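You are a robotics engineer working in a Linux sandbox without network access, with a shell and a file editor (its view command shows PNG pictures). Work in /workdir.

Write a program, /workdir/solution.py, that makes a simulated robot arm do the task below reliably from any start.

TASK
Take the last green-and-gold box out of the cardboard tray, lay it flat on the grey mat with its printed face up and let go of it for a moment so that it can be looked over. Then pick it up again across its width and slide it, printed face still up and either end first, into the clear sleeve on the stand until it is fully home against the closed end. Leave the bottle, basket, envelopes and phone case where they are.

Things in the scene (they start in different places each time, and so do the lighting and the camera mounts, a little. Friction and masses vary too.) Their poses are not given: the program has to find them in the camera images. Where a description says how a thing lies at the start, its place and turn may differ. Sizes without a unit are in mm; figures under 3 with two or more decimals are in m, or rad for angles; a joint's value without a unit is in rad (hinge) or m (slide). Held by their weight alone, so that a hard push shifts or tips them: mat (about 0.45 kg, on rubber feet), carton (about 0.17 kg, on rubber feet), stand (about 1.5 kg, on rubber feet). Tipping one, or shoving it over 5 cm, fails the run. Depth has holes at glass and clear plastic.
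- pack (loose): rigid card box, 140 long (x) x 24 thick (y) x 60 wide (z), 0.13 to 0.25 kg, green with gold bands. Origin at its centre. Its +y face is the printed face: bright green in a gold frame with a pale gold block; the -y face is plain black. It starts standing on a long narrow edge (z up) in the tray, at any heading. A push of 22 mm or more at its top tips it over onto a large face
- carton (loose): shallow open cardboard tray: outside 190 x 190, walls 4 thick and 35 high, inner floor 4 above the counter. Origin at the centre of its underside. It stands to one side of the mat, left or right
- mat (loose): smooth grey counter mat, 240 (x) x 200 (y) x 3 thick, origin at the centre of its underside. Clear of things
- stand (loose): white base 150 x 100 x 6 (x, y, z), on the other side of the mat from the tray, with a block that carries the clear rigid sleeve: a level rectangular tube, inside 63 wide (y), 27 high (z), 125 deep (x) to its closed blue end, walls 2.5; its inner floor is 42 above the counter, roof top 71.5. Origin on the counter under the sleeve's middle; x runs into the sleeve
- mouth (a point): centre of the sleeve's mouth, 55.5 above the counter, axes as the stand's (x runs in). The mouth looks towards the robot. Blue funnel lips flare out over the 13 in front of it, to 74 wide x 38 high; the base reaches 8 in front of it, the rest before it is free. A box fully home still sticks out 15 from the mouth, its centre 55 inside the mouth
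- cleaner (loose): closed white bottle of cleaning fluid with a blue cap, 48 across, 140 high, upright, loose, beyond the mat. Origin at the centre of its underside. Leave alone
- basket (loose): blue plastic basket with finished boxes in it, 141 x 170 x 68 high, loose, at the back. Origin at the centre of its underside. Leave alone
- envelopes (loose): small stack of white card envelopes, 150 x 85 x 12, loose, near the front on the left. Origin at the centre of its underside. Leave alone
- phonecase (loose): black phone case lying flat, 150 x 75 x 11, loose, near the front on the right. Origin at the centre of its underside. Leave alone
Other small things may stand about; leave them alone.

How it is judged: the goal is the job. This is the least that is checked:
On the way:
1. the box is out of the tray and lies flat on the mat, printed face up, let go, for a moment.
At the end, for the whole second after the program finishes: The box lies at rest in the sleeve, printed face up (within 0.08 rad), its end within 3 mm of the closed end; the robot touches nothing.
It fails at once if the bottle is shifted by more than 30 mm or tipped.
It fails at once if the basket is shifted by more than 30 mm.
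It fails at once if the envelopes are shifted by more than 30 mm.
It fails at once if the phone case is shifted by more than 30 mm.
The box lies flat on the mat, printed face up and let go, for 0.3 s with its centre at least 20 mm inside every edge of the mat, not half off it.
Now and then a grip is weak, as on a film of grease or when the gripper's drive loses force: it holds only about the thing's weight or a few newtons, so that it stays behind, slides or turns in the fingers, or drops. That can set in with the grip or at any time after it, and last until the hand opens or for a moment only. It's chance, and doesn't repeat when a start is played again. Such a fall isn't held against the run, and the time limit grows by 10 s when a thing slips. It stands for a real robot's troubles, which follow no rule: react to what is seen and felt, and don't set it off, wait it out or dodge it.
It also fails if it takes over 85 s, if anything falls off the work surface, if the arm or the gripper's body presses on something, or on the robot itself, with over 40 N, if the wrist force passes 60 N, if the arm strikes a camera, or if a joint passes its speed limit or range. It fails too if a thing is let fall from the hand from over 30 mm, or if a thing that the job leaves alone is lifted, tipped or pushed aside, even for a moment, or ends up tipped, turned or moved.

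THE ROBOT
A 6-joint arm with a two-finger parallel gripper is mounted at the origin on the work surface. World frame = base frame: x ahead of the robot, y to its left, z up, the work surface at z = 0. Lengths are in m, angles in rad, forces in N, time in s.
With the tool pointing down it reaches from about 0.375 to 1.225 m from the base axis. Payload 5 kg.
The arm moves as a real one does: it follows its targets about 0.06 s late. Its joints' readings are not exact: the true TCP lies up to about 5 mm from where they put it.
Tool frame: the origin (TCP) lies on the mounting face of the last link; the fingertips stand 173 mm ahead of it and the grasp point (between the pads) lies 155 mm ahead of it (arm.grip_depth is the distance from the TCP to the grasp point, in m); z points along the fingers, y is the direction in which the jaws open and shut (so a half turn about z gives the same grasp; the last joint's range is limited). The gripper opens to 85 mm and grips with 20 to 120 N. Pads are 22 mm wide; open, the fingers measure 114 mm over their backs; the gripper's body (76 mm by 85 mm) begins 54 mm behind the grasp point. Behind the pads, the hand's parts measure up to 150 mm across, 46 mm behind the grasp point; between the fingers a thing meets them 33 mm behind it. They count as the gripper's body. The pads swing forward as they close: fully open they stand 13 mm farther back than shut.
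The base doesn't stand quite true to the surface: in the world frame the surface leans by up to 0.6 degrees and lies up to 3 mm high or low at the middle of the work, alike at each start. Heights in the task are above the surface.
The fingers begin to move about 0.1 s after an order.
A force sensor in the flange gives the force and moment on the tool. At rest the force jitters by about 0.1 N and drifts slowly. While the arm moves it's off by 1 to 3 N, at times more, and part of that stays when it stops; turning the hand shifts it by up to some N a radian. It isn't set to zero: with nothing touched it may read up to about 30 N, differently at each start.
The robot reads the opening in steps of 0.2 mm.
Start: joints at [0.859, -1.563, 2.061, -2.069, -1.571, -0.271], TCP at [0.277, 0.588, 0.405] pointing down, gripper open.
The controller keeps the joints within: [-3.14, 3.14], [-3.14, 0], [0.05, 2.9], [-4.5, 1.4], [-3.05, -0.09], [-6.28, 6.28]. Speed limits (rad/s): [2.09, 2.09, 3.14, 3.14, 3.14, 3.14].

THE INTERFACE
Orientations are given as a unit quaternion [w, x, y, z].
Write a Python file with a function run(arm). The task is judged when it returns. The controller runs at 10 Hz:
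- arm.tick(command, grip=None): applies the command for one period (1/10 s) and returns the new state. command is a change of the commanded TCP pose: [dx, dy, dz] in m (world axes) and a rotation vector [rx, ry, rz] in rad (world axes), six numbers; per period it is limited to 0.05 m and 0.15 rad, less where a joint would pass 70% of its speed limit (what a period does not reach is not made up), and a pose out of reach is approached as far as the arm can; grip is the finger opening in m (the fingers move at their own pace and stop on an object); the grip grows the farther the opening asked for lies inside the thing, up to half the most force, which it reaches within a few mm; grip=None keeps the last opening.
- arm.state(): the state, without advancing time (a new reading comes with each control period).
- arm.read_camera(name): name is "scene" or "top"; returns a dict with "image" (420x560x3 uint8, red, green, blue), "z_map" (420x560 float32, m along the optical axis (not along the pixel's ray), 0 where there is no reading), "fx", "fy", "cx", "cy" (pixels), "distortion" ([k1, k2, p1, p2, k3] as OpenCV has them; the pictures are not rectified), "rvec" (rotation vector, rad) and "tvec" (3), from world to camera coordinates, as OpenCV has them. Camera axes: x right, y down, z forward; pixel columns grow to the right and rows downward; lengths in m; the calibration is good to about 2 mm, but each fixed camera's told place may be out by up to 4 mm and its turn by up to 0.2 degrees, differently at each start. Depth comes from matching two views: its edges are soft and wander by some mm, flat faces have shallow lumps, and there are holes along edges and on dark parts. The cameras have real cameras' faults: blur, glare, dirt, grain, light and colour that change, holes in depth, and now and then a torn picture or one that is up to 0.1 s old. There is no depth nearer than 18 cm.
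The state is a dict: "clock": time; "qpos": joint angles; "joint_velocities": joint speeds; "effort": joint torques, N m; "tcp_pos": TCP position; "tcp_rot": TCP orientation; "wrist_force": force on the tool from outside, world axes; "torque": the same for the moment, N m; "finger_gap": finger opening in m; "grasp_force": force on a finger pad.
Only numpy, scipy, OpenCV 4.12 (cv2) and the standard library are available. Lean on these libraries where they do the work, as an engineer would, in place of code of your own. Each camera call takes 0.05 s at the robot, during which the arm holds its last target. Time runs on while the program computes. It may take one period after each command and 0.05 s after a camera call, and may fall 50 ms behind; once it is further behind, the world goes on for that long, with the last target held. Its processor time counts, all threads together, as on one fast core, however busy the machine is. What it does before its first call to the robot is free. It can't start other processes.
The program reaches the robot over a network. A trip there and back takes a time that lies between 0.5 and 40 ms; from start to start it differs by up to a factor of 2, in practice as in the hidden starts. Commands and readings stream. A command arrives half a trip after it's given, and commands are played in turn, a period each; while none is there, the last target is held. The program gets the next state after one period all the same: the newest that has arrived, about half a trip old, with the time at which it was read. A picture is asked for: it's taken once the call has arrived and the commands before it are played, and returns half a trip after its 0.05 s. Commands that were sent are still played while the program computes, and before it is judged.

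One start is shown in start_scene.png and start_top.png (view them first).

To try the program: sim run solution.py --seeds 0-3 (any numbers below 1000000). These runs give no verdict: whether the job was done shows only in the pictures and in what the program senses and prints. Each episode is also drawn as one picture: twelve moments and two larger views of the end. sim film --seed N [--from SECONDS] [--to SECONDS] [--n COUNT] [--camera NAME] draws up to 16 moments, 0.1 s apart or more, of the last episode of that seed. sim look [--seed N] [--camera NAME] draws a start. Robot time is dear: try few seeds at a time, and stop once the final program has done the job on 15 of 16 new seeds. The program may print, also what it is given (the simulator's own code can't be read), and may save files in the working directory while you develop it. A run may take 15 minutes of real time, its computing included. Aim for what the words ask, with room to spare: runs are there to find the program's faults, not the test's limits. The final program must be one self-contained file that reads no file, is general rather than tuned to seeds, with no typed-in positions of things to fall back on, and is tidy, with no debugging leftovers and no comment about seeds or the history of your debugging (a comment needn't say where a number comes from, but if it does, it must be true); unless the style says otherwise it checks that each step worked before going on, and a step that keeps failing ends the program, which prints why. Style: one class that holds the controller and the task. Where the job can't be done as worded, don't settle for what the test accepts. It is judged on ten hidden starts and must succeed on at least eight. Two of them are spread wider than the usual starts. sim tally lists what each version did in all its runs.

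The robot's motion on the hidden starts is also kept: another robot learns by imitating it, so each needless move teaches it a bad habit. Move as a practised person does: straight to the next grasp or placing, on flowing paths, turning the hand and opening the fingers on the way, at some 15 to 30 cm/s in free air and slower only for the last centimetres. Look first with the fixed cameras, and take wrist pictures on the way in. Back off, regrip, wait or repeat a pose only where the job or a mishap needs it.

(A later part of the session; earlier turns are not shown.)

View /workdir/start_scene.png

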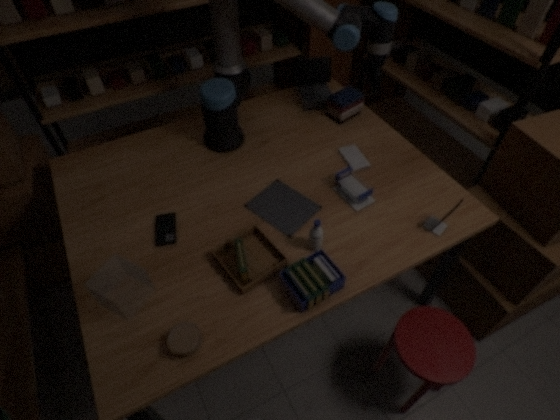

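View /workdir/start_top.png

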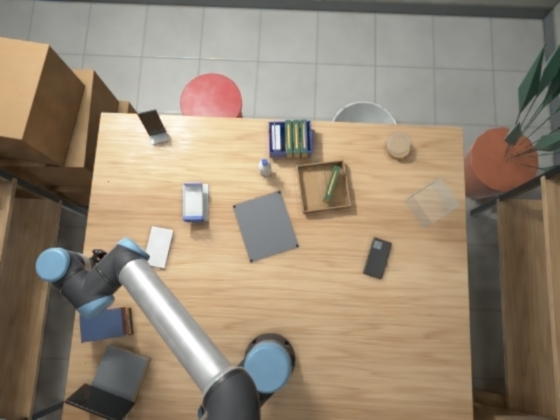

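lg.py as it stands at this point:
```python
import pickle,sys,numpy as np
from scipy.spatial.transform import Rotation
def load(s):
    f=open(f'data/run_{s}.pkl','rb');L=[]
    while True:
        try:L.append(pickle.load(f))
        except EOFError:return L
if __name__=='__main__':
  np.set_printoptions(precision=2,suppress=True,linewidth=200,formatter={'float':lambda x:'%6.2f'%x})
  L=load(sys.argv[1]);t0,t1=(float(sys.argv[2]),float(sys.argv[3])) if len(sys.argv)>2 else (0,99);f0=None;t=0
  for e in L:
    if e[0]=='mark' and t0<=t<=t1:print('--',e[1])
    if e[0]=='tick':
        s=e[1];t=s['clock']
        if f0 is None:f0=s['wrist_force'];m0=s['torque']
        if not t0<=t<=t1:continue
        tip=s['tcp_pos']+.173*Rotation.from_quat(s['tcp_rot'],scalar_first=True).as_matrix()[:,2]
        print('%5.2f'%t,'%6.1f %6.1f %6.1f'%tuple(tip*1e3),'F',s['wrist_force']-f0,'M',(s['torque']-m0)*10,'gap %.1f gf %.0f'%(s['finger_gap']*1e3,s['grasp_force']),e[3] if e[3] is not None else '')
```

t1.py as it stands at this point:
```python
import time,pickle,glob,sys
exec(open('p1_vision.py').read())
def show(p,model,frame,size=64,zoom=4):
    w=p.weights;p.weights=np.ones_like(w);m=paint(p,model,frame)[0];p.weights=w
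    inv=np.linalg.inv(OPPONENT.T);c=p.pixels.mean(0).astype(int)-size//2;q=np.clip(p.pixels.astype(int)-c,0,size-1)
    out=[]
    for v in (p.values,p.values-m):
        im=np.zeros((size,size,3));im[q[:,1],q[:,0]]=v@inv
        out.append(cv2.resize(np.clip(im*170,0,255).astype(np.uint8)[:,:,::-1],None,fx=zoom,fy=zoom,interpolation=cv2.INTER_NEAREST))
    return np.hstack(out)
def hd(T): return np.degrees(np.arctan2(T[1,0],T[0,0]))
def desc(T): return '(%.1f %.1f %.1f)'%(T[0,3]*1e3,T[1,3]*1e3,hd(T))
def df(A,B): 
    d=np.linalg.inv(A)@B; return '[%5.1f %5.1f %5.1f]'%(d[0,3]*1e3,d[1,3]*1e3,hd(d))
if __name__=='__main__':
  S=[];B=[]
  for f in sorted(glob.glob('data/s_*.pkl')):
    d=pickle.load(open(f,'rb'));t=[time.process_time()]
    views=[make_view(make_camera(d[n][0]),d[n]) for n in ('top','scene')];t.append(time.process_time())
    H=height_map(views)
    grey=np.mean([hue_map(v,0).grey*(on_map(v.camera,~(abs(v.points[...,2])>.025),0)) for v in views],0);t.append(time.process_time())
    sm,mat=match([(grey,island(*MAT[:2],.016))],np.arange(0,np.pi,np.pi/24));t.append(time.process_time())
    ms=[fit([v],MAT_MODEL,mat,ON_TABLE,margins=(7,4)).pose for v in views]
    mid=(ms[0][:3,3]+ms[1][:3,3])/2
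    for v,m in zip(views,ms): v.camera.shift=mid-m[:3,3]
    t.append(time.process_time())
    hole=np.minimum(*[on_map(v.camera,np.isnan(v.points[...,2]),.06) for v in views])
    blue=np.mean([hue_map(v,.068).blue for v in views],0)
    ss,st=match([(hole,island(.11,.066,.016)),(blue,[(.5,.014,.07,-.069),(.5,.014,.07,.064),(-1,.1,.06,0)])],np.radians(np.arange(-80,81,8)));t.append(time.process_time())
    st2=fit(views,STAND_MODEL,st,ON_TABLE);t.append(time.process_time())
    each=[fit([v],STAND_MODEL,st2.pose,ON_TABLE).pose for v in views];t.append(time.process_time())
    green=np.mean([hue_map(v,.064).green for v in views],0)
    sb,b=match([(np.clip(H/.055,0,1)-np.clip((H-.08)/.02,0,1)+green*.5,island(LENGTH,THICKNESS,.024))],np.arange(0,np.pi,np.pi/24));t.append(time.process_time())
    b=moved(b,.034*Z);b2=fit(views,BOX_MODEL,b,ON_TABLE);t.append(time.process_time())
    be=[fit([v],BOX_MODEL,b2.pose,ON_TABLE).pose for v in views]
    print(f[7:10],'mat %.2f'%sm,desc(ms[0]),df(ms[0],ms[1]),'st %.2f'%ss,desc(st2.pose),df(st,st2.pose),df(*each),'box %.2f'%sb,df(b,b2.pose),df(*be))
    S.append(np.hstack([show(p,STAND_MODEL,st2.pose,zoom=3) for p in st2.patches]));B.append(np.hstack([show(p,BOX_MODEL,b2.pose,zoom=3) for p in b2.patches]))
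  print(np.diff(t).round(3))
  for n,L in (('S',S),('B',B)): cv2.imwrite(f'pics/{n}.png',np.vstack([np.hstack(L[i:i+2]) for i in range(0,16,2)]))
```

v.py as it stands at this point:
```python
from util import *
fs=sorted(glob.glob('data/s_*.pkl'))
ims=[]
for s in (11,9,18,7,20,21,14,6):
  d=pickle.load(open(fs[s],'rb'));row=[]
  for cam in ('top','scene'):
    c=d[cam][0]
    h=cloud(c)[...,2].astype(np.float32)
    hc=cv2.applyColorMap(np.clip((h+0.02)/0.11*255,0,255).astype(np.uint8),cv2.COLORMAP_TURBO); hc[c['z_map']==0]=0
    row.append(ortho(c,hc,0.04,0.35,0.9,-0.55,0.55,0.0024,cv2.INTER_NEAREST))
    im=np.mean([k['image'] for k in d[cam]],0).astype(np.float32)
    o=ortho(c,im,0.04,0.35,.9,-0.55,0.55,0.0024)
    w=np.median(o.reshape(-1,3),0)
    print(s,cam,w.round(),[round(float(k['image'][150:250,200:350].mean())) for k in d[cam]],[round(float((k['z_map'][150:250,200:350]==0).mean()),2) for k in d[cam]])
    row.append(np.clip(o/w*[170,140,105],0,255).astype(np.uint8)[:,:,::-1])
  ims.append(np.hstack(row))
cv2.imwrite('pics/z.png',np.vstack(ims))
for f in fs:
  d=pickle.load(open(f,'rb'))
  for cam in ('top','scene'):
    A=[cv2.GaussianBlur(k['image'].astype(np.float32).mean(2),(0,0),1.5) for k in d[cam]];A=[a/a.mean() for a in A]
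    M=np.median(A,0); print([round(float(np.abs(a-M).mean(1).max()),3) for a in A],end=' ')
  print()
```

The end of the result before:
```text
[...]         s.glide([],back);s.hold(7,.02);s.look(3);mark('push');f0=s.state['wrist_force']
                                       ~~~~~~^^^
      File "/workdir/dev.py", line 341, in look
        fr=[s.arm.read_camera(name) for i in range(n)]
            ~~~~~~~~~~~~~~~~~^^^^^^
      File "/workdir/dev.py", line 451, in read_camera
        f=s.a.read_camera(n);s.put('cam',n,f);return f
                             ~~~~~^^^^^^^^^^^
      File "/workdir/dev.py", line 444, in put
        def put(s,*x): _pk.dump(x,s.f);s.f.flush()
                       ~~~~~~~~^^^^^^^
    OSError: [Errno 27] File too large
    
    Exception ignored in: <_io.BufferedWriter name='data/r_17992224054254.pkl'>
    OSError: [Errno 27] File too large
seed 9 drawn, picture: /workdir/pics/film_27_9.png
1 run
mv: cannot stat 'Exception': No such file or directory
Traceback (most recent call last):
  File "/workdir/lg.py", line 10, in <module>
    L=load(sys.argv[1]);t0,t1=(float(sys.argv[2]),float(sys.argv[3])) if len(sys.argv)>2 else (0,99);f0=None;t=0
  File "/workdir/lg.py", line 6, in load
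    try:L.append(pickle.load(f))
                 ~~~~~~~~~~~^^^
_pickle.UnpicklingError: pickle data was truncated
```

```bash
cd /workdir; sed -i 's/except EOFError:return L/except Exception:return L/' lg.py; python3 lg.py 9 3 30
```

```text
 3.00  551.0  215.4  144.6 F [ -0.54  -2.80  -0.15] M [ -2.00  -1.22   1.17] gap 59.9 gf 0 0.06
 3.10  557.6  206.1  122.5 F [ -1.64  -2.39   0.16] M [ -2.26  -1.31   1.22] gap 59.9 gf 0 0.06
 3.20  560.8  201.5  101.8 F [  0.16  -2.53   0.43] M [ -2.08  -0.86   1.22] gap 59.9 gf 0 0.06
 3.30  562.1  199.5   84.0 F [ -0.15  -2.67   0.65] M [ -1.77  -0.97   1.37] gap 59.9 gf 0 0.06
 3.40  562.6  198.9   69.5 F [ -0.66  -3.26   0.03] M [ -1.55  -0.56   1.41] gap 59.9 gf 0 0.06
 3.50  562.7  198.7   58.5 F [ -1.43  -2.19   0.63] M [ -1.61  -0.56   1.18] gap 59.9 gf 0 0.06
 3.60  562.7  198.6   51.2 F [ -1.51  -1.90   0.77] M [ -1.61  -0.30   1.32] gap 59.9 gf 0 0.06
 3.70  562.7  198.7   47.2 F [ -1.62  -3.47  -0.07] M [ -1.52  -0.68   1.48] gap 59.9 gf 0 0.06
-- close
 3.80  562.7  198.7   45.9 F [ -0.86  -2.87  -0.66] M [ -1.64  -0.84   1.28] gap 59.9 gf 0 0.0
 3.90  562.8  198.7   45.9 F [ -0.66  -2.86  -0.79] M [ -1.55  -0.92   1.31] gap 48.1 gf 0 0.0
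 4.00  562.8  198.7   46.0 F [ -0.52  -2.67  -0.49] M [ -1.46  -0.83   1.09] gap 32.9 gf 0 0.0
 4.10  562.9  198.8   46.1 F [ -2.83  -2.03   4.38] M [  0.12   6.17   0.97] gap 22.7 gf 58 0.0
 4.20  562.9  198.7   46.1 F [ -2.42  -1.65   3.04] M [  0.44   4.65   1.04] gap 22.7 gf 58 0.0
 4.30  562.9  198.7   46.1 F [ -2.53  -1.53   3.59] M [  0.38   4.52   1.02] gap 22.7 gf 58 0.0
 4.40  562.9  198.7   46.1 F [ -2.63  -1.20   3.16] M [  0.35   4.45   0.93] gap 22.7 gf 58 0.0
-- carry
 4.74  562.6  198.7   47.5 F [ -0.63  -3.04  -2.71] M [ -1.62  -0.32   1.40] gap 22.7 gf 58 
 4.84  562.4  198.5   53.6 F [ -0.90  -2.24  -2.75] M [ -1.55  -0.89   1.33] gap 22.7 gf 58 
 4.94  561.9  197.8   65.5 F [ -2.14  -2.00  -3.10] M [ -1.46  -0.75   1.26] gap 22.7 gf 58 
 5.04  560.4  195.2   84.7 F [ -0.41  -3.15  -3.98] M [ -1.17  -1.43   1.19] gap 22.7 gf 58 
 5.14  556.4  188.0  108.4 F [ -0.97  -1.76  -1.93] M [ -0.65  -1.91   1.34] gap 22.7 gf 58 
 5.24  548.4  173.5  129.6 F [  0.51  -1.33  -1.38] M [ -0.44  -1.97   1.18] gap 22.7 gf 58 
 5.34  536.8  152.2  141.4 F [  1.00  -2.39  -1.59] M [ -2.10  -1.84   0.97] gap 22.7 gf 58 
 5.44  524.5  127.8  144.4 F [ -0.21  -1.35  -3.15] M [ -4.07  -1.70   1.37] gap 22.7 gf 58 
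 5.54  513.1  102.5  142.9 F [  0.25  -1.95  -0.71] M [ -6.05  -2.21   1.23] gap 22.7 gf 58 
 5.64  503.4   76.7  140.2 F [ -1.35  -2.84  -3.53] M [ -8.52  -2.82   1.10] gap 22.7 gf 58 
 5.74  495.5   50.3  138.1 F [ -0.07  -4.30  -2.29] M [-11.04  -3.43   1.20] gap 22.7 gf 58 
 5.84  489.6   23.3  136.0 F [ -1.08  -1.39  -4.69] M [-13.00  -3.88   0.90] gap 22.7 gf 58 
 5.94  485.6   -2.8  131.6 F [ -1.89  -2.67  -3.28] M [-15.03  -4.03   1.02] gap 22.7 gf 58 
 6.04  483.1  -24.9  122.3 F [ -0.25  -3.46  -3.82] M [-16.30  -4.23   1.19] gap 22.7 gf 58 
 6.14  481.9  -40.0  108.2 F [ -0.50  -3.22  -4.62] M [-17.09  -4.13   1.16] gap 22.7 gf 58 
 6.24  481.2  -47.9   92.7 F [ -2.34  -3.06  -4.00] M [-17.18  -4.04   1.16] gap 22.7 gf 58 
 6.34  480.9  -51.2   79.0 F [ -2.66  -2.14  -4.90] M [-16.76  -3.99   0.89] gap 22.7 gf 58 
 6.44  480.8  -52.5   68.4 F [ -2.41  -2.81  -4.99] M [-16.75  -3.94   1.25] gap 22.7 gf 58 
 6.54  480.8  -52.8   61.5 F [ -1.30  -1.10  -4.36] M [-16.86  -3.87   1.14] gap 22.7 gf 58 
 6.64  480.8  -52.9   57.7 F [ -1.86  -1.60  -3.68] M [-16.29  -3.96   0.85] gap 22.7 gf 58 
 6.74  480.8  -52.9   56.0 F [ -2.17  -2.56  -4.55] M [-16.64  -3.98   1.04] gap 22.7 gf 58 
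 6.84  480.9  -53.0   55.9 F [ -2.15  -2.57  -4.02] M [-16.39  -4.06   0.98] gap 22.7 gf 58 
-- touch
 7.30  480.9  -53.0   55.6 F [ -2.18  -2.37  -3.96] M [-16.20  -4.18   1.16] gap 22.5 gf 62 
 7.40  480.9  -53.0   54.6 F [ -2.13  -2.84  -3.86] M [-16.27  -4.04   1.23] gap 22.5 gf 62 
 7.50  480.9  -53.0   53.6 F [ -2.23  -2.85  -4.36] M [-16.24  -4.15   1.14] gap 22.5 gf 62 
 7.60  480.9  -53.0   52.6 F [ -2.02  -2.50  -3.68] M [-16.35  -3.97   1.10] gap 22.5 gf 62 
 7.70  480.9  -53.0   51.6 F [ -1.81  -2.35  -3.74] M [-16.29  -3.93   0.96] gap 22.5 gf 62 
 7.80  480.9  -53.0   50.6 F [ -2.06  -2.09  -4.14] M [-16.45  -3.98   1.07] gap 22.5 gf 62 
 7.90  480.9  -53.0   49.6 F [ -1.91  -2.01  -4.35] M [-16.38  -3.95   0.92] gap 22.5 gf 62 
 8.00  480.9  -53.0   48.6 F [ -2.07  -2.37  -4.11] M [-16.25  -4.16   1.07] gap 22.5 gf 62 
 8.10  480.9  -53.0   47.6 F [ -2.18  -3.25  -4.35] M [-16.32  -4.07   1.03] gap 22.5 gf 62 
 8.20  480.9  -53.0   46.6 F [ -2.59  -2.56  -4.23] M [-16.30  -4.16   1.05] gap 22.5 gf 62 
 8.30  480.9  -53.0   45.6 F [ -2.11  -2.43  -4.42] M [-16.39  -4.24   1.07] gap 22.5 gf 62 
 8.40  481.0  -53.1   44.8 F [ -6.27  -4.22  10.59] M [  5.97   9.48   8.08] gap 22.5 gf 64 
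 8.50  481.2  -53.3   44.5 F [-10.53  -4.83  21.02] M [ 23.94  22.23  14.93] gap 22.5 gf 65 
 8.60  481.2  -53.3   44.5 F [-10.11  -4.60  20.20] M [ 22.79  21.82  14.65] gap 22.5 gf 65 
-- open
 8.70  481.2  -53.3   44.5 F [-10.46  -4.58  19.60] M [ 22.41  21.62  14.53] gap 22.5 gf 65 0.085
 8.80  481.0  -53.1   44.1 F [ -2.42  -2.48  -2.47] M [-13.51  -3.73   1.04] gap 34.5 gf 0 0.085
 8.90  480.9  -53.0   44.0 F [ -1.88  -2.61  -2.52] M [-13.94  -3.60   1.09] gap 49.3 gf 0 0.085
 9.00  480.9  -53.0   44.0 F [ -2.00  -2.37  -2.66] M [-14.11  -3.68   1.13] gap 64.0 gf 0 0.085
 9.10  480.9  -53.0   44.0 F [ -2.10  -2.00  -2.46] M [-13.07  -3.62   1.03] gap 77.9 gf 0 0.085
 9.20  481.0  -53.0   44.0 F [ -1.77  -2.31  -2.27] M [-13.00  -3.67   1.05] gap 84.9 gf 0 0.085
-- withdraw
 9.30  480.9  -53.5   45.2 F [ -2.15  -2.02  -3.15] M [-13.23  -3.53   0.87] gap 84.9 gf 0 
 9.40  480.9  -55.8   50.5 F [ -2.06  -1.70  -3.72] M [-13.29  -3.63   1.03] gap 84.9 gf 0 
 9.50  480.5  -61.2   60.4 F [ -2.70  -4.43  -4.08] M [-13.98  -3.96   0.91] gap 84.9 gf 0 
 9.60  478.4  -66.5   70.2 F [ -2.97  -2.54  -1.99] M [-11.57  -3.41   1.08] gap 84.9 gf 0 
 9.70  474.4  -69.7   75.6 F [ -1.15  -2.86  -1.62] M [ -9.33  -2.74   1.19] gap 84.9 gf 0 
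 9.80  468.9  -72.2   78.1 F [ -0.76  -4.22  -0.34] M [ -7.43  -2.10   1.54] gap 84.9 gf 0 
 9.90  462.3  -73.8   77.9 F [ -0.36  -3.34   0.61] M [ -5.43  -1.84   1.53] gap 84.9 gf 0 
10.00  454.9  -74.4   75.6 F [ -2.24  -1.76  -0.32] M [ -3.37  -1.09   1.44] gap 84.9 gf 0 
10.10  448.1  -74.2   72.4 F [ -3.03  -2.36   0.12] M [ -1.29   0.08   1.65] gap 84.9 gf 0 
10.20  444.8  -74.2   70.5 F [ -1.98  -2.19   0.33] M [ -1.56  -0.23   1.55] gap 84.9 gf 0 
10.30  444.0  -74.4   69.9 F [ -1.65  -2.68   0.02] M [ -1.93  -0.53   1.59] gap 84.9 gf 0 
-- down
10.75  444.2  -74.7   69.0 F [ -1.84  -2.75   0.55] M [ -1.75  -0.80   1.56] gap 84.9 gf 0 
10.85  444.3  -74.9   64.4 F [ -1.50  -3.10   1.91] M [ -1.93  -0.68   1.60] gap 84.9 gf 0 
10.95  444.3  -75.1   54.5 F [ -1.02  -3.44   1.36] M [ -1.86  -0.60   1.74] gap 84.9 gf 0 
11.05  444.1  -75.4   41.7 F [ -2.42  -1.81  -0.46] M [ -1.99  -0.58   1.77] gap 84.9 gf 0 
11.15  444.0  -75.6   30.4 F [ -2.70  -2.94  -0.34] M [ -2.12  -0.75   1.63] gap 84.9 gf 0 
11.25  443.9  -75.7   21.8 F [ -0.94  -3.19  -0.56] M [ -1.78  -0.46   1.82] gap 84.9 gf 0 
11.35  443.9  -75.9   15.9 F [ -2.19  -2.51  -0.97] M [ -1.91  -0.52   1.65] gap 84.9 gf 0 
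11.45  443.9  -75.9   12.9 F [ -2.12  -2.78   0.06] M [ -1.89  -0.60   1.72] gap 84.9 gf 0 
11.55  443.9  -76.0   11.9 F [ -1.76  -3.00  -0.03] M [ -2.07  -0.65   1.68] gap 84.9 gf 0 
11.65  444.0  -76.0   12.0 F [ -2.11  -3.14   0.10] M [ -1.84  -0.67   1.67] gap 84.9 gf 0 
-- touch2
11.75  444.0  -76.0   12.0 F [ -2.02  -2.99  -0.08] M [ -1.96  -0.66   1.63] gap 84.9 gf 0 0.07
11.85  444.0  -76.0   12.0 F [ -2.10  -3.05  -0.30] M [ -1.83  -0.82   1.75] gap 74.0 gf 0 0.07
11.95  444.0  -76.0   12.0 F [ -1.81  -3.16  -0.41] M [ -1.98  -0.69   1.75] gap 69.9 gf 0 0.07
12.05  444.0  -76.0   12.0 F [ -2.15  -2.97  -0.34] M [ -1.89  -0.73   1.67] gap 69.9 gf 0 0.07
12.15  444.0  -76.0   12.0 F [ -1.99  -2.90  -0.26] M [ -1.93  -0.72   1.83] gap 69.9 gf 0 0.07
12.25  444.0  -76.0   11.6 F [ -1.61  -3.08  -0.52] M [ -1.97  -0.77   1.54] gap 69.9 gf 0 
12.35  444.0  -76.0   10.7 F [ -1.63  -2.75   0.50] M [ -1.89  -0.64   1.54] gap 69.9 gf 0 
12.45  444.0  -76.0    9.7 F [ -2.26  -2.47   0.40] M [ -1.93  -0.78   1.61] gap 69.9 gf 0 
12.55  444.0  -76.0    8.6 F [ -1.79  -3.74   0.60] M [ -1.80  -0.74   1.75] gap 69.9 gf 0 
12.65  444.0  -76.0    7.6 F [ -1.97  -2.96   0.27] M [ -1.86  -0.68   1.62] gap 69.9 gf 0 
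12.75  444.0  -76.0    6.6 F [ -1.95  -3.24   0.12] M [ -1.66  -0.67   1.65] gap 69.9 gf 0 
12.85  444.0  -76.0    5.6 F [ -2.41  -3.23   0.05] M [ -1.86  -0.88   1.82] gap 69.9 gf 0 
12.95  444.0  -76.0    4.6 F [ -2.42  -3.03   0.83] M [ -1.87  -0.52   1.68] gap 69.9 gf 0 
13.05  444.0  -76.0    3.6 F [ -2.21  -2.96   0.48] M [ -1.77  -0.43   1.73] gap 69.9 gf 0 
13.15  444.0  -76.0    2.6 F [ -2.32  -3.17   0.27] M [ -1.76  -0.76   1.79] gap 69.9 gf 0 
13.25  444.0  -76.0    1.6 F [ -2.28  -4.09  -0.49] M [ -1.98  -0.75   1.75] gap 69.9 gf 0 
13.35  444.0  -76.0    0.6 F [ -2.69  -3.25  -0.10] M [ -2.03  -0.87   1.66] gap 69.9 gf 0 
13.45  444.0  -76.0   -0.4 F [ -2.22  -2.66  -0.15] M [ -1.86  -0.85   1.72] gap 69.9 gf 0 
13.55  444.0  -76.0   -1.4 F [ -2.12  -2.45   0.15] M [ -1.96  -0.64   1.57] gap 69.9 gf 0 
13.65  444.0  -76.0   -2.4 F [ -1.75  -2.40  -0.33] M [ -1.94  -0.83   1.69] gap 69.9 gf 0 
13.75  444.0  -76.0   -3.4 F [ -1.60  -3.25  -0.43] M [ -1.92  -0.88   1.77] gap 69.9 gf 0 
13.85  444.0  -76.0   -4.4 F [ -1.63  -3.14  -0.17] M [ -2.00  -0.69   1.56] gap 69.9 gf 0 
13.95  444.0  -76.0   -5.4 F [ -2.04  -2.96   0.48] M [ -2.06  -0.65   1.62] gap 69.9 gf 0 
14.05  444.0  -76.0   -6.4 F [ -1.85  -2.83   0.00] M [ -1.92  -0.70   1.68] gap 69.9 gf 0 
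14.15  444.2  -76.1   -7.2 F [-11.47   1.16  28.88] M [ 19.50  27.94   4.81] gap 69.9 gf 14 
14.25  444.0  -76.0   -6.5 F [ -2.58  -2.31  -0.53] M [ -1.91  -0.21   1.52] gap 69.9 gf 0 
14.35  443.9  -76.0   -3.0 F [ -1.50  -2.60  -1.03] M [ -2.09  -1.02   1.67] gap 69.9 gf 0 
14.45  444.1  -76.0    0.1 F [ -1.80  -3.63   0.48] M [ -1.84  -0.76   1.68] gap 69.9 gf 0 
-- close2
14.55  444.1  -76.1    1.0 F [ -1.76  -2.95   0.33] M [ -2.16  -0.80   1.76] gap 69.9 gf 0 0.0
14.65  444.0  -75.9    1.1 F [-23.43   8.21  46.97] M [ 37.19  62.18   8.58] gap 59.2 gf 54 0.0
14.75  444.2  -76.0    1.3 F [-13.60   3.84  30.29] M [ 22.38  32.23   7.20] gap 59.0 gf 57 0.0
14.85  444.2  -76.0    1.3 F [-13.06   3.98  29.59] M [ 22.11  31.55   7.25] gap 59.0 gf 57 0.0
14.95  444.2  -76.0    1.3 F [-13.15   3.74  29.58] M [ 21.96  31.49   7.28] gap 59.0 gf 57 0.0
15.05  444.2  -76.0    1.3 F [-13.15   3.74  29.72] M [ 21.91  31.43   7.43] gap 59.0 gf 57 0.0
15.15  444.2  -76.0    1.3 F [-13.11   4.01  29.50] M [ 22.00  31.43   7.37] gap 59.0 gf 57 0.0
-- carry2
15.61  443.6  -76.1    2.3 F [ -1.88  -2.67  -2.33] M [ -2.14  -0.02   1.57] gap 58.8 gf 64 
15.71  441.4  -76.9    7.2 F [ -1.70  -2.60  -3.30] M [ -1.81  -0.21   1.66] gap 58.8 gf 64 
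15.81  438.1  -80.7   17.7 F [ -2.97  -3.19  -1.98] M [ -1.22   0.19   1.50] gap 58.8 gf 64 
15.91  436.2  -91.8   31.4 F [ -2.82  -2.55  -2.78] M [ -0.57   0.63   1.80] gap 58.8 gf 64 
16.01  438.9 -112.0   42.9 F [ -3.62  -1.85  -1.75] M [ -0.90   0.54   1.80] gap 58.8 gf 64 
16.11  445.5 -136.3   48.6 F [ -2.46  -0.51  -2.20] M [ -2.37  -0.12   1.64] gap 58.8 gf 64 
16.21  453.6 -158.1   49.5 F [ -2.50  -3.76  -2.42] M [ -2.79  -0.03   1.55] gap 58.8 gf 64 
16.31  462.1 -176.0   48.4 F [ -2.24  -2.58  -1.10] M [ -2.49  -0.04   1.42] gap 58.8 gf 64 
16.41  471.5 -189.3   46.2 F [ -2.78  -1.01  -1.60] M [ -3.00   0.20   1.51] gap 58.8 gf 64 
16.51  482.1 -196.3   43.8 F [ -2.65  -3.69  -2.01] M [ -3.13  -0.13   1.77] gap 58.8 gf 64 
16.61  491.8 -197.7   42.1 F [ -1.74  -2.51  -2.46] M [ -2.51  -0.47   1.53] gap 58.8 gf 64 
16.71  498.7 -196.9   41.6 F [ -1.44  -2.88  -2.18] M [ -1.92  -0.44   1.81] gap 58.8 gf 64 
16.81  502.4 -196.2   41.4 F [ -2.02  -2.87  -1.98] M [ -1.94  -0.54   1.85] gap 58.8 gf 64 
16.91  503.4 -196.0   41.4 F [ -1.99  -3.00  -2.27] M [ -2.13  -0.44   1.53] gap 58.8 gf 64 
17.01  503.5 -196.0   41.4 F [ -1.95  -3.06  -2.00] M [ -2.08   0.04   1.81] gap 58.8 gf 64 
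-- insert
17.47  504.5 -195.8   41.4 F [ -2.08  -2.47  -0.87] M [ -2.09   0.54   1.50] gap 58.8 gf 64 
17.57  507.4 -195.3   41.4 F [ -2.15  -3.27  -2.01] M [ -2.06   0.04   1.89] gap 58.8 gf 64 
17.67  510.4 -194.8   41.4 F [ -2.52  -3.07  -1.39] M [ -2.03  -0.03   1.73] gap 58.8 gf 64 
17.77  513.3 -194.3   41.4 F [ -2.35  -3.29  -0.61] M [ -1.82   0.04   1.75] gap 58.8 gf 64 
17.87  516.3 -193.8   41.5 F [ -2.43  -2.61  -2.69] M [ -2.05  -0.03   1.54] gap 58.8 gf 64 
17.97  519.3 -193.2   41.5 F [ -2.17  -1.99  -1.10] M [ -2.13   0.10   1.44] gap 58.8 gf 64 
18.07  522.2 -192.7   41.5 F [ -1.23  -3.64  -2.47] M [ -2.26  -0.11   1.71] gap 58.8 gf 64 
18.17  525.2 -192.1   41.5 F [ -3.61  -2.81  -2.28] M [ -2.19   0.01   1.53] gap 58.8 gf 64 
18.27  528.1 -191.7   41.5 F [ -4.15  -6.45  -0.98] M [-11.18   5.16  -0.66] gap 58.8 gf 64 
18.37  531.0 -191.5   41.6 F [ -4.16  -7.01  -2.35] M [-12.66   2.97  -1.40] gap 58.8 gf 64 
18.47  534.1 -191.2   41.6 F [ -2.55  -4.57  -1.52] M [ -7.29   0.15   0.03] gap 58.8 gf 64 
18.57  537.1 -190.8   41.6 F [ -2.25  -3.03  -1.97] M [ -3.36   0.07   1.21] gap 58.8 gf 64 
18.67  540.1 -190.3   41.6 F [ -2.32  -3.62  -2.70] M [ -3.84   0.03   1.14] gap 58.8 gf 64 
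18.77  543.0 -189.8   41.6 F [ -2.76  -3.69  -1.82] M [ -3.90   0.17   1.03] gap 58.8 gf 64 
18.87  546.0 -189.3   41.6 F [ -2.47  -2.71  -1.41] M [ -3.98   0.27   1.04] gap 58.8 gf 64 
18.97  548.9 -188.8   41.6 F [ -2.18  -3.05  -1.27] M [ -4.20   0.32   0.94] gap 58.8 gf 64 
19.07  551.9 -188.3   41.6 F [ -2.16  -4.83  -2.17] M [ -4.46   0.23   0.96] gap 58.8 gf 64 
19.17  554.9 -187.8   41.6 F [ -2.81  -3.99  -1.98] M [ -3.72   0.07   0.92] gap 58.8 gf 64 
19.27  557.8 -187.3   41.6 F [ -1.77  -3.04  -2.42] M [ -3.51   0.03   1.20] gap 58.8 gf 64 
19.37  560.8 -186.8   41.6 F [ -2.29  -3.39  -1.76] M [ -3.69   0.08   1.25] gap 58.8 gf 64 
19.47  563.7 -186.3   41.6 F [ -1.80  -3.20  -1.25] M [ -3.86   0.35   1.08] gap 58.8 gf 64 
19.57  566.7 -185.8   41.6 F [ -2.47  -4.27  -1.93] M [ -4.10   0.13   0.91] gap 58.8 gf 64 
19.67  569.6 -185.3   41.6 F [ -2.65  -3.49  -1.60] M [ -4.43   0.25   0.81] gap 58.8 gf 64 
19.77  572.6 -184.8   41.6 F [ -2.01  -4.02  -1.51] M [ -4.40   0.30   0.86] gap 58.8 gf 64 
19.87  575.6 -184.3   41.6 F [ -2.72  -3.26  -1.78] M [ -4.74   0.11   0.69] gap 58.8 gf 64 
19.97  578.5 -183.8   41.6 F [ -2.81  -3.31  -1.71] M [ -4.78   0.19   0.60] gap 58.8 gf 64 
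20.07  581.5 -183.3   41.6 F [ -2.15  -3.94  -2.39] M [ -5.08   0.33   0.57] gap 58.8 gf 64 
20.17  584.4 -182.8   41.6 F [ -1.51  -3.78  -2.02] M [ -5.19   0.47   0.58] gap 58.8 gf 64 
20.27  587.4 -182.3   41.6 F [ -2.19  -4.01  -1.91] M [ -5.36   0.38   0.39] gap 58.8 gf 64 
20.37  590.3 -181.8   41.6 F [ -3.34  -3.66  -1.82] M [ -5.48   0.35   0.38] gap 58.8 gf 64 
20.47  593.3 -181.3   41.6 F [ -1.82  -4.49  -1.09] M [ -5.50   0.37   0.65] gap 58.8 gf 64 
20.57  596.3 -180.8   41.6 F [ -2.16  -3.64  -1.86] M [ -5.03   0.36   0.71] gap 58.8 gf 64 
20.67  599.2 -180.3   41.6 F [ -1.62  -3.86  -1.16] M [ -4.97   0.33   0.54] gap 58.8 gf 64 
20.77  602.2 -179.8   41.6 F [ -2.03  -4.99  -2.01] M [ -5.11   0.46   0.62] gap 58.8 gf 64 
20.87  605.1 -179.3   41.6 F [ -2.03  -3.30  -0.86] M [ -4.03   0.49   1.00] gap 58.8 gf 64 
20.97  608.1 -178.9   41.6 F [ -2.18  -3.42  -2.06] M [ -3.77   0.09   1.18] gap 58.8 gf 64 
21.07  611.0 -178.3   41.6 F [ -2.12  -3.26  -2.19] M [ -3.99   0.15   1.02] gap 58.8 gf 64 
21.17  612.9 -178.1   41.6 F [ -2.47  -2.83  -3.05] M [ -4.10  -0.39   0.90] gap 58.8 gf 64 
21.27  613.0 -178.0   41.6 F [ -2.54  -3.33  -2.95] M [ -4.61  -0.53   0.67] gap 58.8 gf 64 
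-- release
21.37  613.0 -178.0   41.6 F [ -2.51  -3.13  -3.07] M [ -4.54  -0.80   0.78] gap 58.8 gf 64 0.076
21.47  613.1 -178.0   41.7 F [ -2.78  -2.06  -0.76] M [ -1.98  -0.80   1.63] gap 70.4 gf 0 0.076
21.57  613.1 -178.0   41.7 F [ -2.58  -2.43  -1.09] M [ -2.23  -0.91   1.76] gap 76.0 gf 0 0.076
21.67  613.1 -178.0   41.7 F [ -2.46  -2.31  -0.73] M [ -2.09  -0.86   1.43] gap 76.0 gf 0 0.076
21.77  612.0 -178.3   41.8 F [ -2.07  -2.71  -0.51] M [ -2.12  -1.09   1.59] gap 76.0 gf 0 
21.87  607.1 -179.3   42.4 F [ -0.30  -2.92   0.73] M [ -2.00  -1.67   1.53] gap 76.0 gf 0 
21.97  597.1 -181.4   43.2 F [ -0.54  -3.17   1.82] M [ -2.53  -0.95   1.58] gap 76.0 gf 0 
22.07  584.4 -183.1   43.8 F [ -2.02  -3.19   0.82] M [ -2.64   3.47   1.67] gap 76.0 gf 0 
22.17  574.4 -184.5   44.5 F [ -3.80  -2.51   0.59] M [ -2.86   5.17   1.54] gap 76.0 gf 0 
22.27  567.8 -185.6   45.1 F [ -3.50  -2.61  -0.64] M [ -3.07   5.40   1.71] gap 76.0 gf 0 
22.37  564.6 -186.4   45.5 F [ -1.68  -2.43  -0.21] M [ -3.20   5.22   1.57] gap 76.0 gf 0 
22.47  563.7 -186.5   45.7 F [ -1.82  -2.24  -0.16] M [ -3.05   4.77   1.42] gap 76.0 gf 0 0.02
22.57  563.8 -186.6   45.7 F [ -1.48  -2.29   0.10] M [ -3.12   4.71   1.69] gap 64.5 gf 0 0.02
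22.67  563.8 -186.5   45.7 F [ -1.39  -2.81  -0.07] M [ -3.09   4.75   1.64] gap 49.7 gf 0 0.02
22.77  563.8 -186.5   45.7 F [ -1.20  -2.60   0.01] M [ -3.29   4.77   1.48] gap 34.3 gf 0 0.02
22.87  563.8 -186.5   45.7 F [ -1.35  -2.76  -0.14] M [ -3.03   4.72   1.82] gap 20.4 gf 0 0.02
22.97  563.8 -186.5   45.7 F [ -1.75  -2.02  -0.12] M [ -3.06   4.77   1.52] gap 20.0 gf 0 0.02
23.07  563.8 -186.5   45.7 F [ -1.72  -2.72  -0.27] M [ -3.08   4.94   1.59] gap 20.0 gf 0 0.02
```

```bash
cd /workdir; cat > v2.py <<'E'
from lg import *
exec(open('p1_vision.py').read())
L=load(sys.argv[1]);groups=[];st=None;last=None
for e in L:
    if e[0] in('tick','state'): st=e[1];last=None
    if e[0]=='cam':
        if last!=e[1]: groups.append((e[1],st,[]))
        groups[-1][2].append(e[2]);last=e[1]
rows={'top':[],'scene':[]}
for n,st,fr in groups[2:]:
    c=make_camera(fr[0]);v=make_view(c,fr)
    tip=st['tcp_pos']+.173*Rotation.from_quat(st['tcp_rot'],scalar_first=True).as_matrix()[:,2]
    u,w=project(c,np.array([tip[0]+.04,tip[1],.04])).astype(int)
    im=np.clip(colours(v)[w-40:w+40,u-40:u+40]*170,0,255).astype(np.uint8)[:,:,::-1]
    rows[n].append(cv2.resize(im,None,fx=4,fy=4,interpolation=cv2.INTER_CUBIC))
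k=min(map(len,rows.values()))
cv2.imwrite('pics/z.png',np.vstack([np.hstack(r[:k]) for r in rows.values()]))
E
python3 v2.py 9
```

View /workdir/pics/z.png

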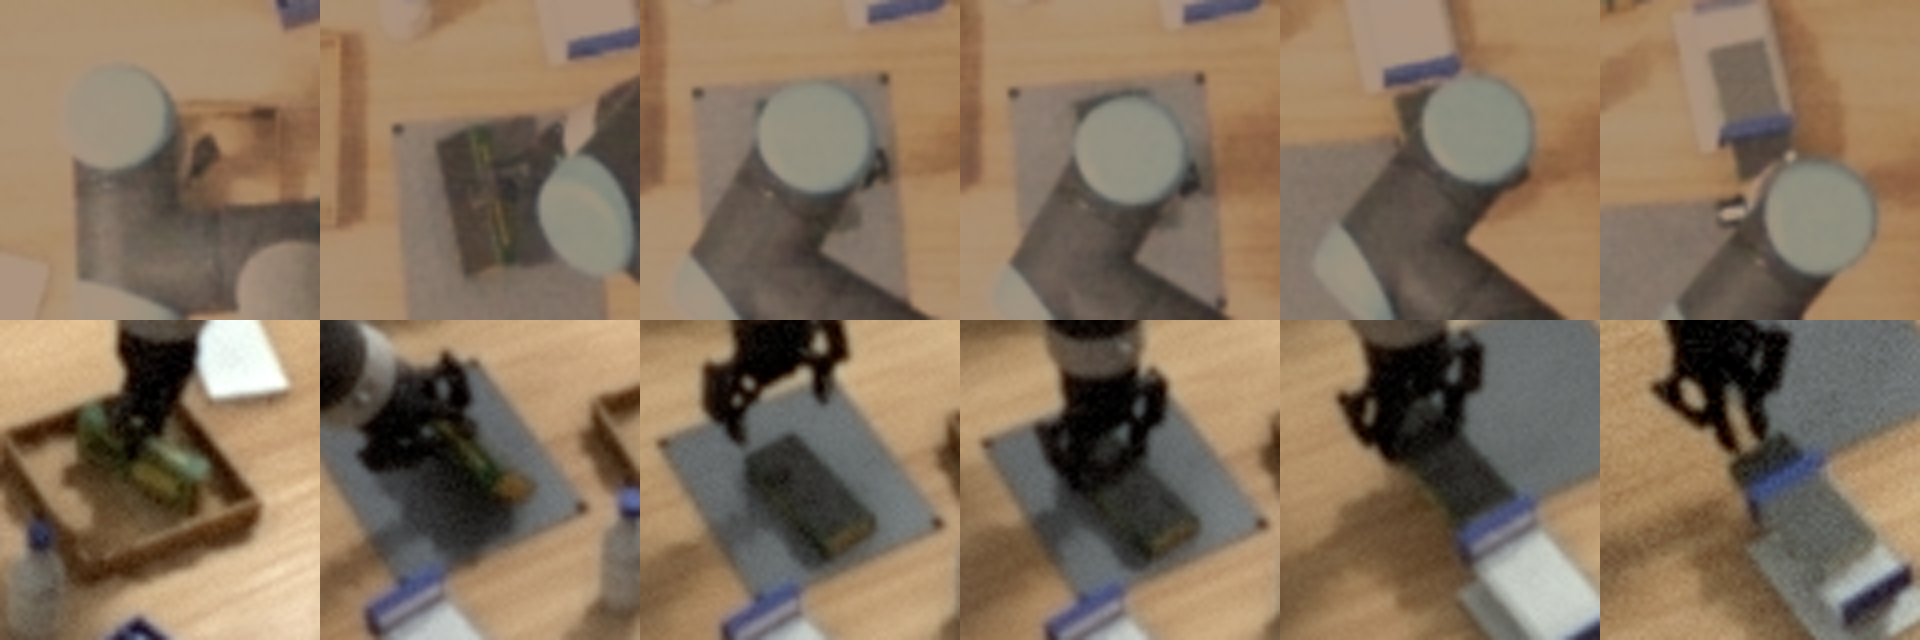

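```bash
cd /workdir; cat > t2.py <<'E'
from t1 import *
out={};ims=[];slopes=[]
for f in sorted(glob.glob('data/s_*.pkl')):
    d=pickle.load(open(f,'rb'))
    views=[make_view(make_camera(d[n][0]),d[n]) for n in ('top','scene')]
    H=height_map(views)
    grey=np.mean([hue_map(v,0).grey*(on_map(v.camera,~(abs(v.points[...,2])>.025),0)) for v in views],0)
    sm,mat=match([(grey,island(*MAT[:2],.016))],np.arange(0,np.pi,np.pi/24))
    ms=[fit([v],MAT_MODEL,mat,ON_TABLE,margins=(7,5,4)).pose for v in views]
    mid=(ms[0][:3,3]+ms[1][:3,3])/2
    for v,m in zip(views,ms): v.camera.shift=mid-m[:3,3]
    green=np.mean([hue_map(v,.064).green for v in views],0)
    sb,b=match([(np.clip(H/.055,0,1)-np.clip((H-.08)/.02,0,1)+green*.5,island(LENGTH,THICKNESS,.024))],np.arange(0,np.pi,np.pi/24))
    b=fit(views,BOX_MODEL,moved(b,.034*Z),ON_TABLE).pose
    row=[];s=f[7:10]
    for v in views:
        r=fit([v],BOX_MODEL,b,ON_TABLE[:2],margins=(4,));p=r.patches[0]
        m,col,area=paint(p,BOX_MODEL,r.pose)
        side=1 if area[2]>area[3] else -1
        i,j=(2,8) if side>0 else (3,10)
        s+=' | %+d a%4.0f face %s blk %s %s top %s str %s sd %.3f'%(side,area[i]+area[j]+area[j+1],*[np.array2string(x*100,formatter={'float':lambda x:'%3.0f'%x}) for x in (col[i],col[j]-col[i],col[j+1]-col[i],col[4],col[6]-col[4])],m.std())
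        U,V=np.meshgrid(np.linspace(-.08,.08,240),np.linspace(.04,-.04,120))
        px=project(v.camera,apply(r.pose,np.dstack([U,np.full_like(U,side*.012),V])))
        im=np.clip(cv2.remap(colours(v),px,None,cv2.INTER_CUBIC)*300,0,255).astype(np.uint8)[:,:,::-1].copy()
        cv2.putText(im,'%s %+d %d'%(f[8:10],side,area[i]+area[j]+area[j+1]),(2,12),0,.45,(255,255,255));row.append(im)
    print(s);ims.append(np.hstack(row))
cv2.imwrite('pics/z.png',np.vstack([np.hstack(ims[i:i+3]) for i in range(0,24,3)]))
E
python3 t2.py
```

View /workdir/pics/z.png

```text
000 | +1 a  52 face [ 51  41  29] blk [-12   5  -0] [ 26  34  21] top [ 53  57  38] str [ 58  46  33] sd 0.016 | -1 a 232 face [ 35  30  20] blk [  3  -1   0] [ -2  -1  -0] top [ 48  55  37] str [ 64  51  40] sd 0.019
001 | +1 a 129 face [ 54  45  36] blk [  2   6   5] [ -3   0   1] top [ 47  50  36] str [ 58  43  31] sd 0.013 | -1 a 122 face [ 41  36  25] blk [ 37  35  30] [  9   9  10] top [ 91  92  86] str [ 26  23  17] sd 0.031
002 | +1 a  34 face [  2   8   9] blk [ 59  42  19] [ 83  66  42] top [ 42  47  31] str [ 55  43  33] sd 0.016 | -1 a 139 face [ 59  57  38] blk [ 40  39  31] [-22 -17 -14] top [ 34  40  21] str [ 66  54  52] sd 0.029
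003 | +1 a  69 face [ 61  45  33] blk [-10  -4  -6] [ 24  30  16] top [ 62  57  43] str [ 47  38  24] sd 0.018 | -1 a 393 face [ 35  10   3] blk [  0  -5  -1] [ -6  -6  -1] top [ 56  46  30] str [ 54  51  40] sd 0.024
004 | +1 a   1 face [137 108  80] blk [-54 -38 -30] [-56 -38 -29] top [ 56  62  43] str [ 56  42  29] sd 0.019 | -1 a 163 face [ 43  39  25] blk [ 23  20  15] [ -4  -2  -1] top [ 73  77  63] str [ 55  47  38] sd 0.030
005 | -1 a   3 face [-86 -55 -43] blk [127  95  71] [131  95  71] top [ 54  57  40] str [ 65  48  32] sd 0.019 | -1 a 355 face [ 29  22   6] blk [ 27  25  16] [-10  -4   1] top [ 78  82  69] str [ 43  28  21] sd 0.040
006 | +1 a   0 face [ 67  58  40] blk [ -3  -2  -1] [ -3  -2  -2] top [ 45  48  33] str [ 62  48  36] sd 0.019 | -1 a   0 face [ 77  72  59] blk [  0   0   0] [  0   0   0] top [ 92  95  84] str [ 17  12   7] sd 0.029
007 | +1 a 110 face [ 37  35  23] blk [  2   3   3] [ 17  17  13] top [ 51  57  41] str [ 59  46  36] sd 0.015 | -1 a 331 face [ 21  22  20] blk [ -1  -1   2] [ -4  -3   2] top [ 37  47  36] str [ 71  63  57] sd 0.042
008 | +1 a 131 face [ 30  24  14] blk [  4   4   3] [  9   8   6] top [ 41  49  33] str [ 64  48  34] sd 0.020 | -1 a 403 face [ 29  24  10] blk [ 22  18  10] [ -9  -6  -3] top [ 44  49  33] str [ 58  43  33] sd 0.019
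009 | -1 a   6 face [-19  -8   0] blk [ 74  58  36] [ 90  66  44] top [ 65  65  46] str [ 58  43  32] sd 0.017 | -1 a 337 face [ 37  32  12] blk [ 27  24  15] [-12  -7  -3] top [ 66  73  56] str [ 57  46  37] sd 0.035
010 | +1 a 105 face [ 59  51  34] blk [-12  -4  -2] [ 39  39  27] top [ 46  49  34] str [ 57  43  30] sd 0.012 | -1 a 174 face [ 24  17   8] blk [ 10   9  10] [  6   6   7] top [ 39  43  28] str [ 53  41  37] sd 0.022
011 | +1 a 105 face [ 95  82  66] blk [ -5  -3  -4] [  5   4   3] top [ 90  79  64] str [ 14  10   7] sd 0.005 | -1 a 346 face [  9   5   1] blk [ -3  -2   2] [ -3  -1   2] top [ 41  47  30] str [ 59  53  47] sd 0.030
012 | -1 a   2 face [194 154  95] blk [-97 -72 -38] [-94 -72 -41] top [ 58  60  43] str [ 64  49  34] sd 0.021 | -1 a 349 face [ 69  66  44] blk [ 32  28  15] [-18  -9  -4] top [ 59  59  40] str [ 54  41  32] sd 0.020
013 | +1 a 122 face [ 53  48  37] blk [ -2  -1  -0] [ 12  11   4] top [ 71  73  58] str [ 39  28  20] sd 0.021 | -1 a 220 face [ 32  24  15] blk [ -3  -5  -2] [ -4  -5  -3] top [ 55  57  39] str [ 57  45  39] sd 0.025
014 | +1 a  97 face [ 35  30  21] blk [ 13  15  11] [ 25  26  19] top [ 53  55  39] str [ 51  36  24] sd 0.013 | -1 a 315 face [ 20  15   6] blk [ -6  -6  -1] [ -4  -4   1] top [ 36  41  21] str [ 71  49  51] sd 0.019
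015 | -1 a  67 face [ 61  55  44] blk [  7   7   4] [ 19  12   5] top [ 52  56  40] str [ 65  49  35] sd 0.019 | -1 a 314 face [ 16  14   7] blk [ -5  -4   2] [ -8  -7  -1] top [ 23  31  13] str [ 91  72  61] sd 0.034
016 | +1 a  74 face [ 42  36  24] blk [ -3  -2  -1] [  5   5   3] top [ 45  46  31] str [ 49  37  28] sd 0.015 | -1 a 321 face [ 35  28  14] blk [ 21  18   9] [-13  -4  -0] top [ 37  37  21] str [ 54  40  28] sd 0.019
017 | +1 a 100 face [ 49  45  33] blk [  1   0   0] [ 12   7   5] top [ 47  52  36] str [ 67  50  35] sd 0.014 | -1 a 107 face [ 26  18   2] blk [ 42  45  41] [ 26  33  31] top [ 43  46  26] str [ 64  54  47] sd 0.028
018 | +1 a 143 face [ 75  60  41] blk [-10  -1   0] [ 15  15   8] top [ 55  55  38] str [ 63  43  32] sd 0.015 | -1 a 190 face [ 28  23  18] blk [  1  -0   1] [  6   6   7] top [ 40  44  29] str [ 60  47  42] sd 0.025
019 | +1 a 149 face [ 39  35  26] blk [  1   2   2] [ -2  -1  -1] top [ 44  51  35] str [ 57  43  29] sd 0.013 | +1 a  62 face [ 29  20   6] blk [ 52  65  69] [ 50  57  57] top [ 37  42  26] str [ 56  50  39] sd 0.023
020 | +1 a 134 face [ 77  71  48] blk [-23 -13  -8] [ 36  31  19] top [ 51  57  40] str [ 70  51  36] sd 0.018 | -1 a 149 face [  9   1  -1] blk [  9   9   5] [  8  10   6] top [ 23  25   5] str [ 83  79  69] sd 0.042
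021 | +1 a  52 face [ 24  25  16] blk [ 18  14   5] [ 69  54  33] top [ 56  60  42] str [ 57  45  34] sd 0.019 | -1 a 121 face [ 30  26  15] blk [  9   8  12] [ 22  23  24] top [ 32  41  25] str [ 76  67  54] sd 0.039
022 | +1 a 162 face [ 31  26  18] blk [  1   2   2] [  0   1   2] top [ 69  70  57] str [ 42  28  16] sd 0.019 | -1 a 214 face [ 60  50  28] blk [ 36  38  26] [-17 -10  -6] top [ 46  43  23] str [ 62  55  45] sd 0.026
023 | +1 a  87 face [ 41  36  26] blk [ 12   7   5] [  4   4   3] top [ 75  74  60] str [ 42  31  21] sd 0.023 | -1 a 245 face [ 46  43  15] blk [ 39  35  30] [-22 -15  -8] top [ 32  39  10] str [ 86  66  70] sd 0.034
```

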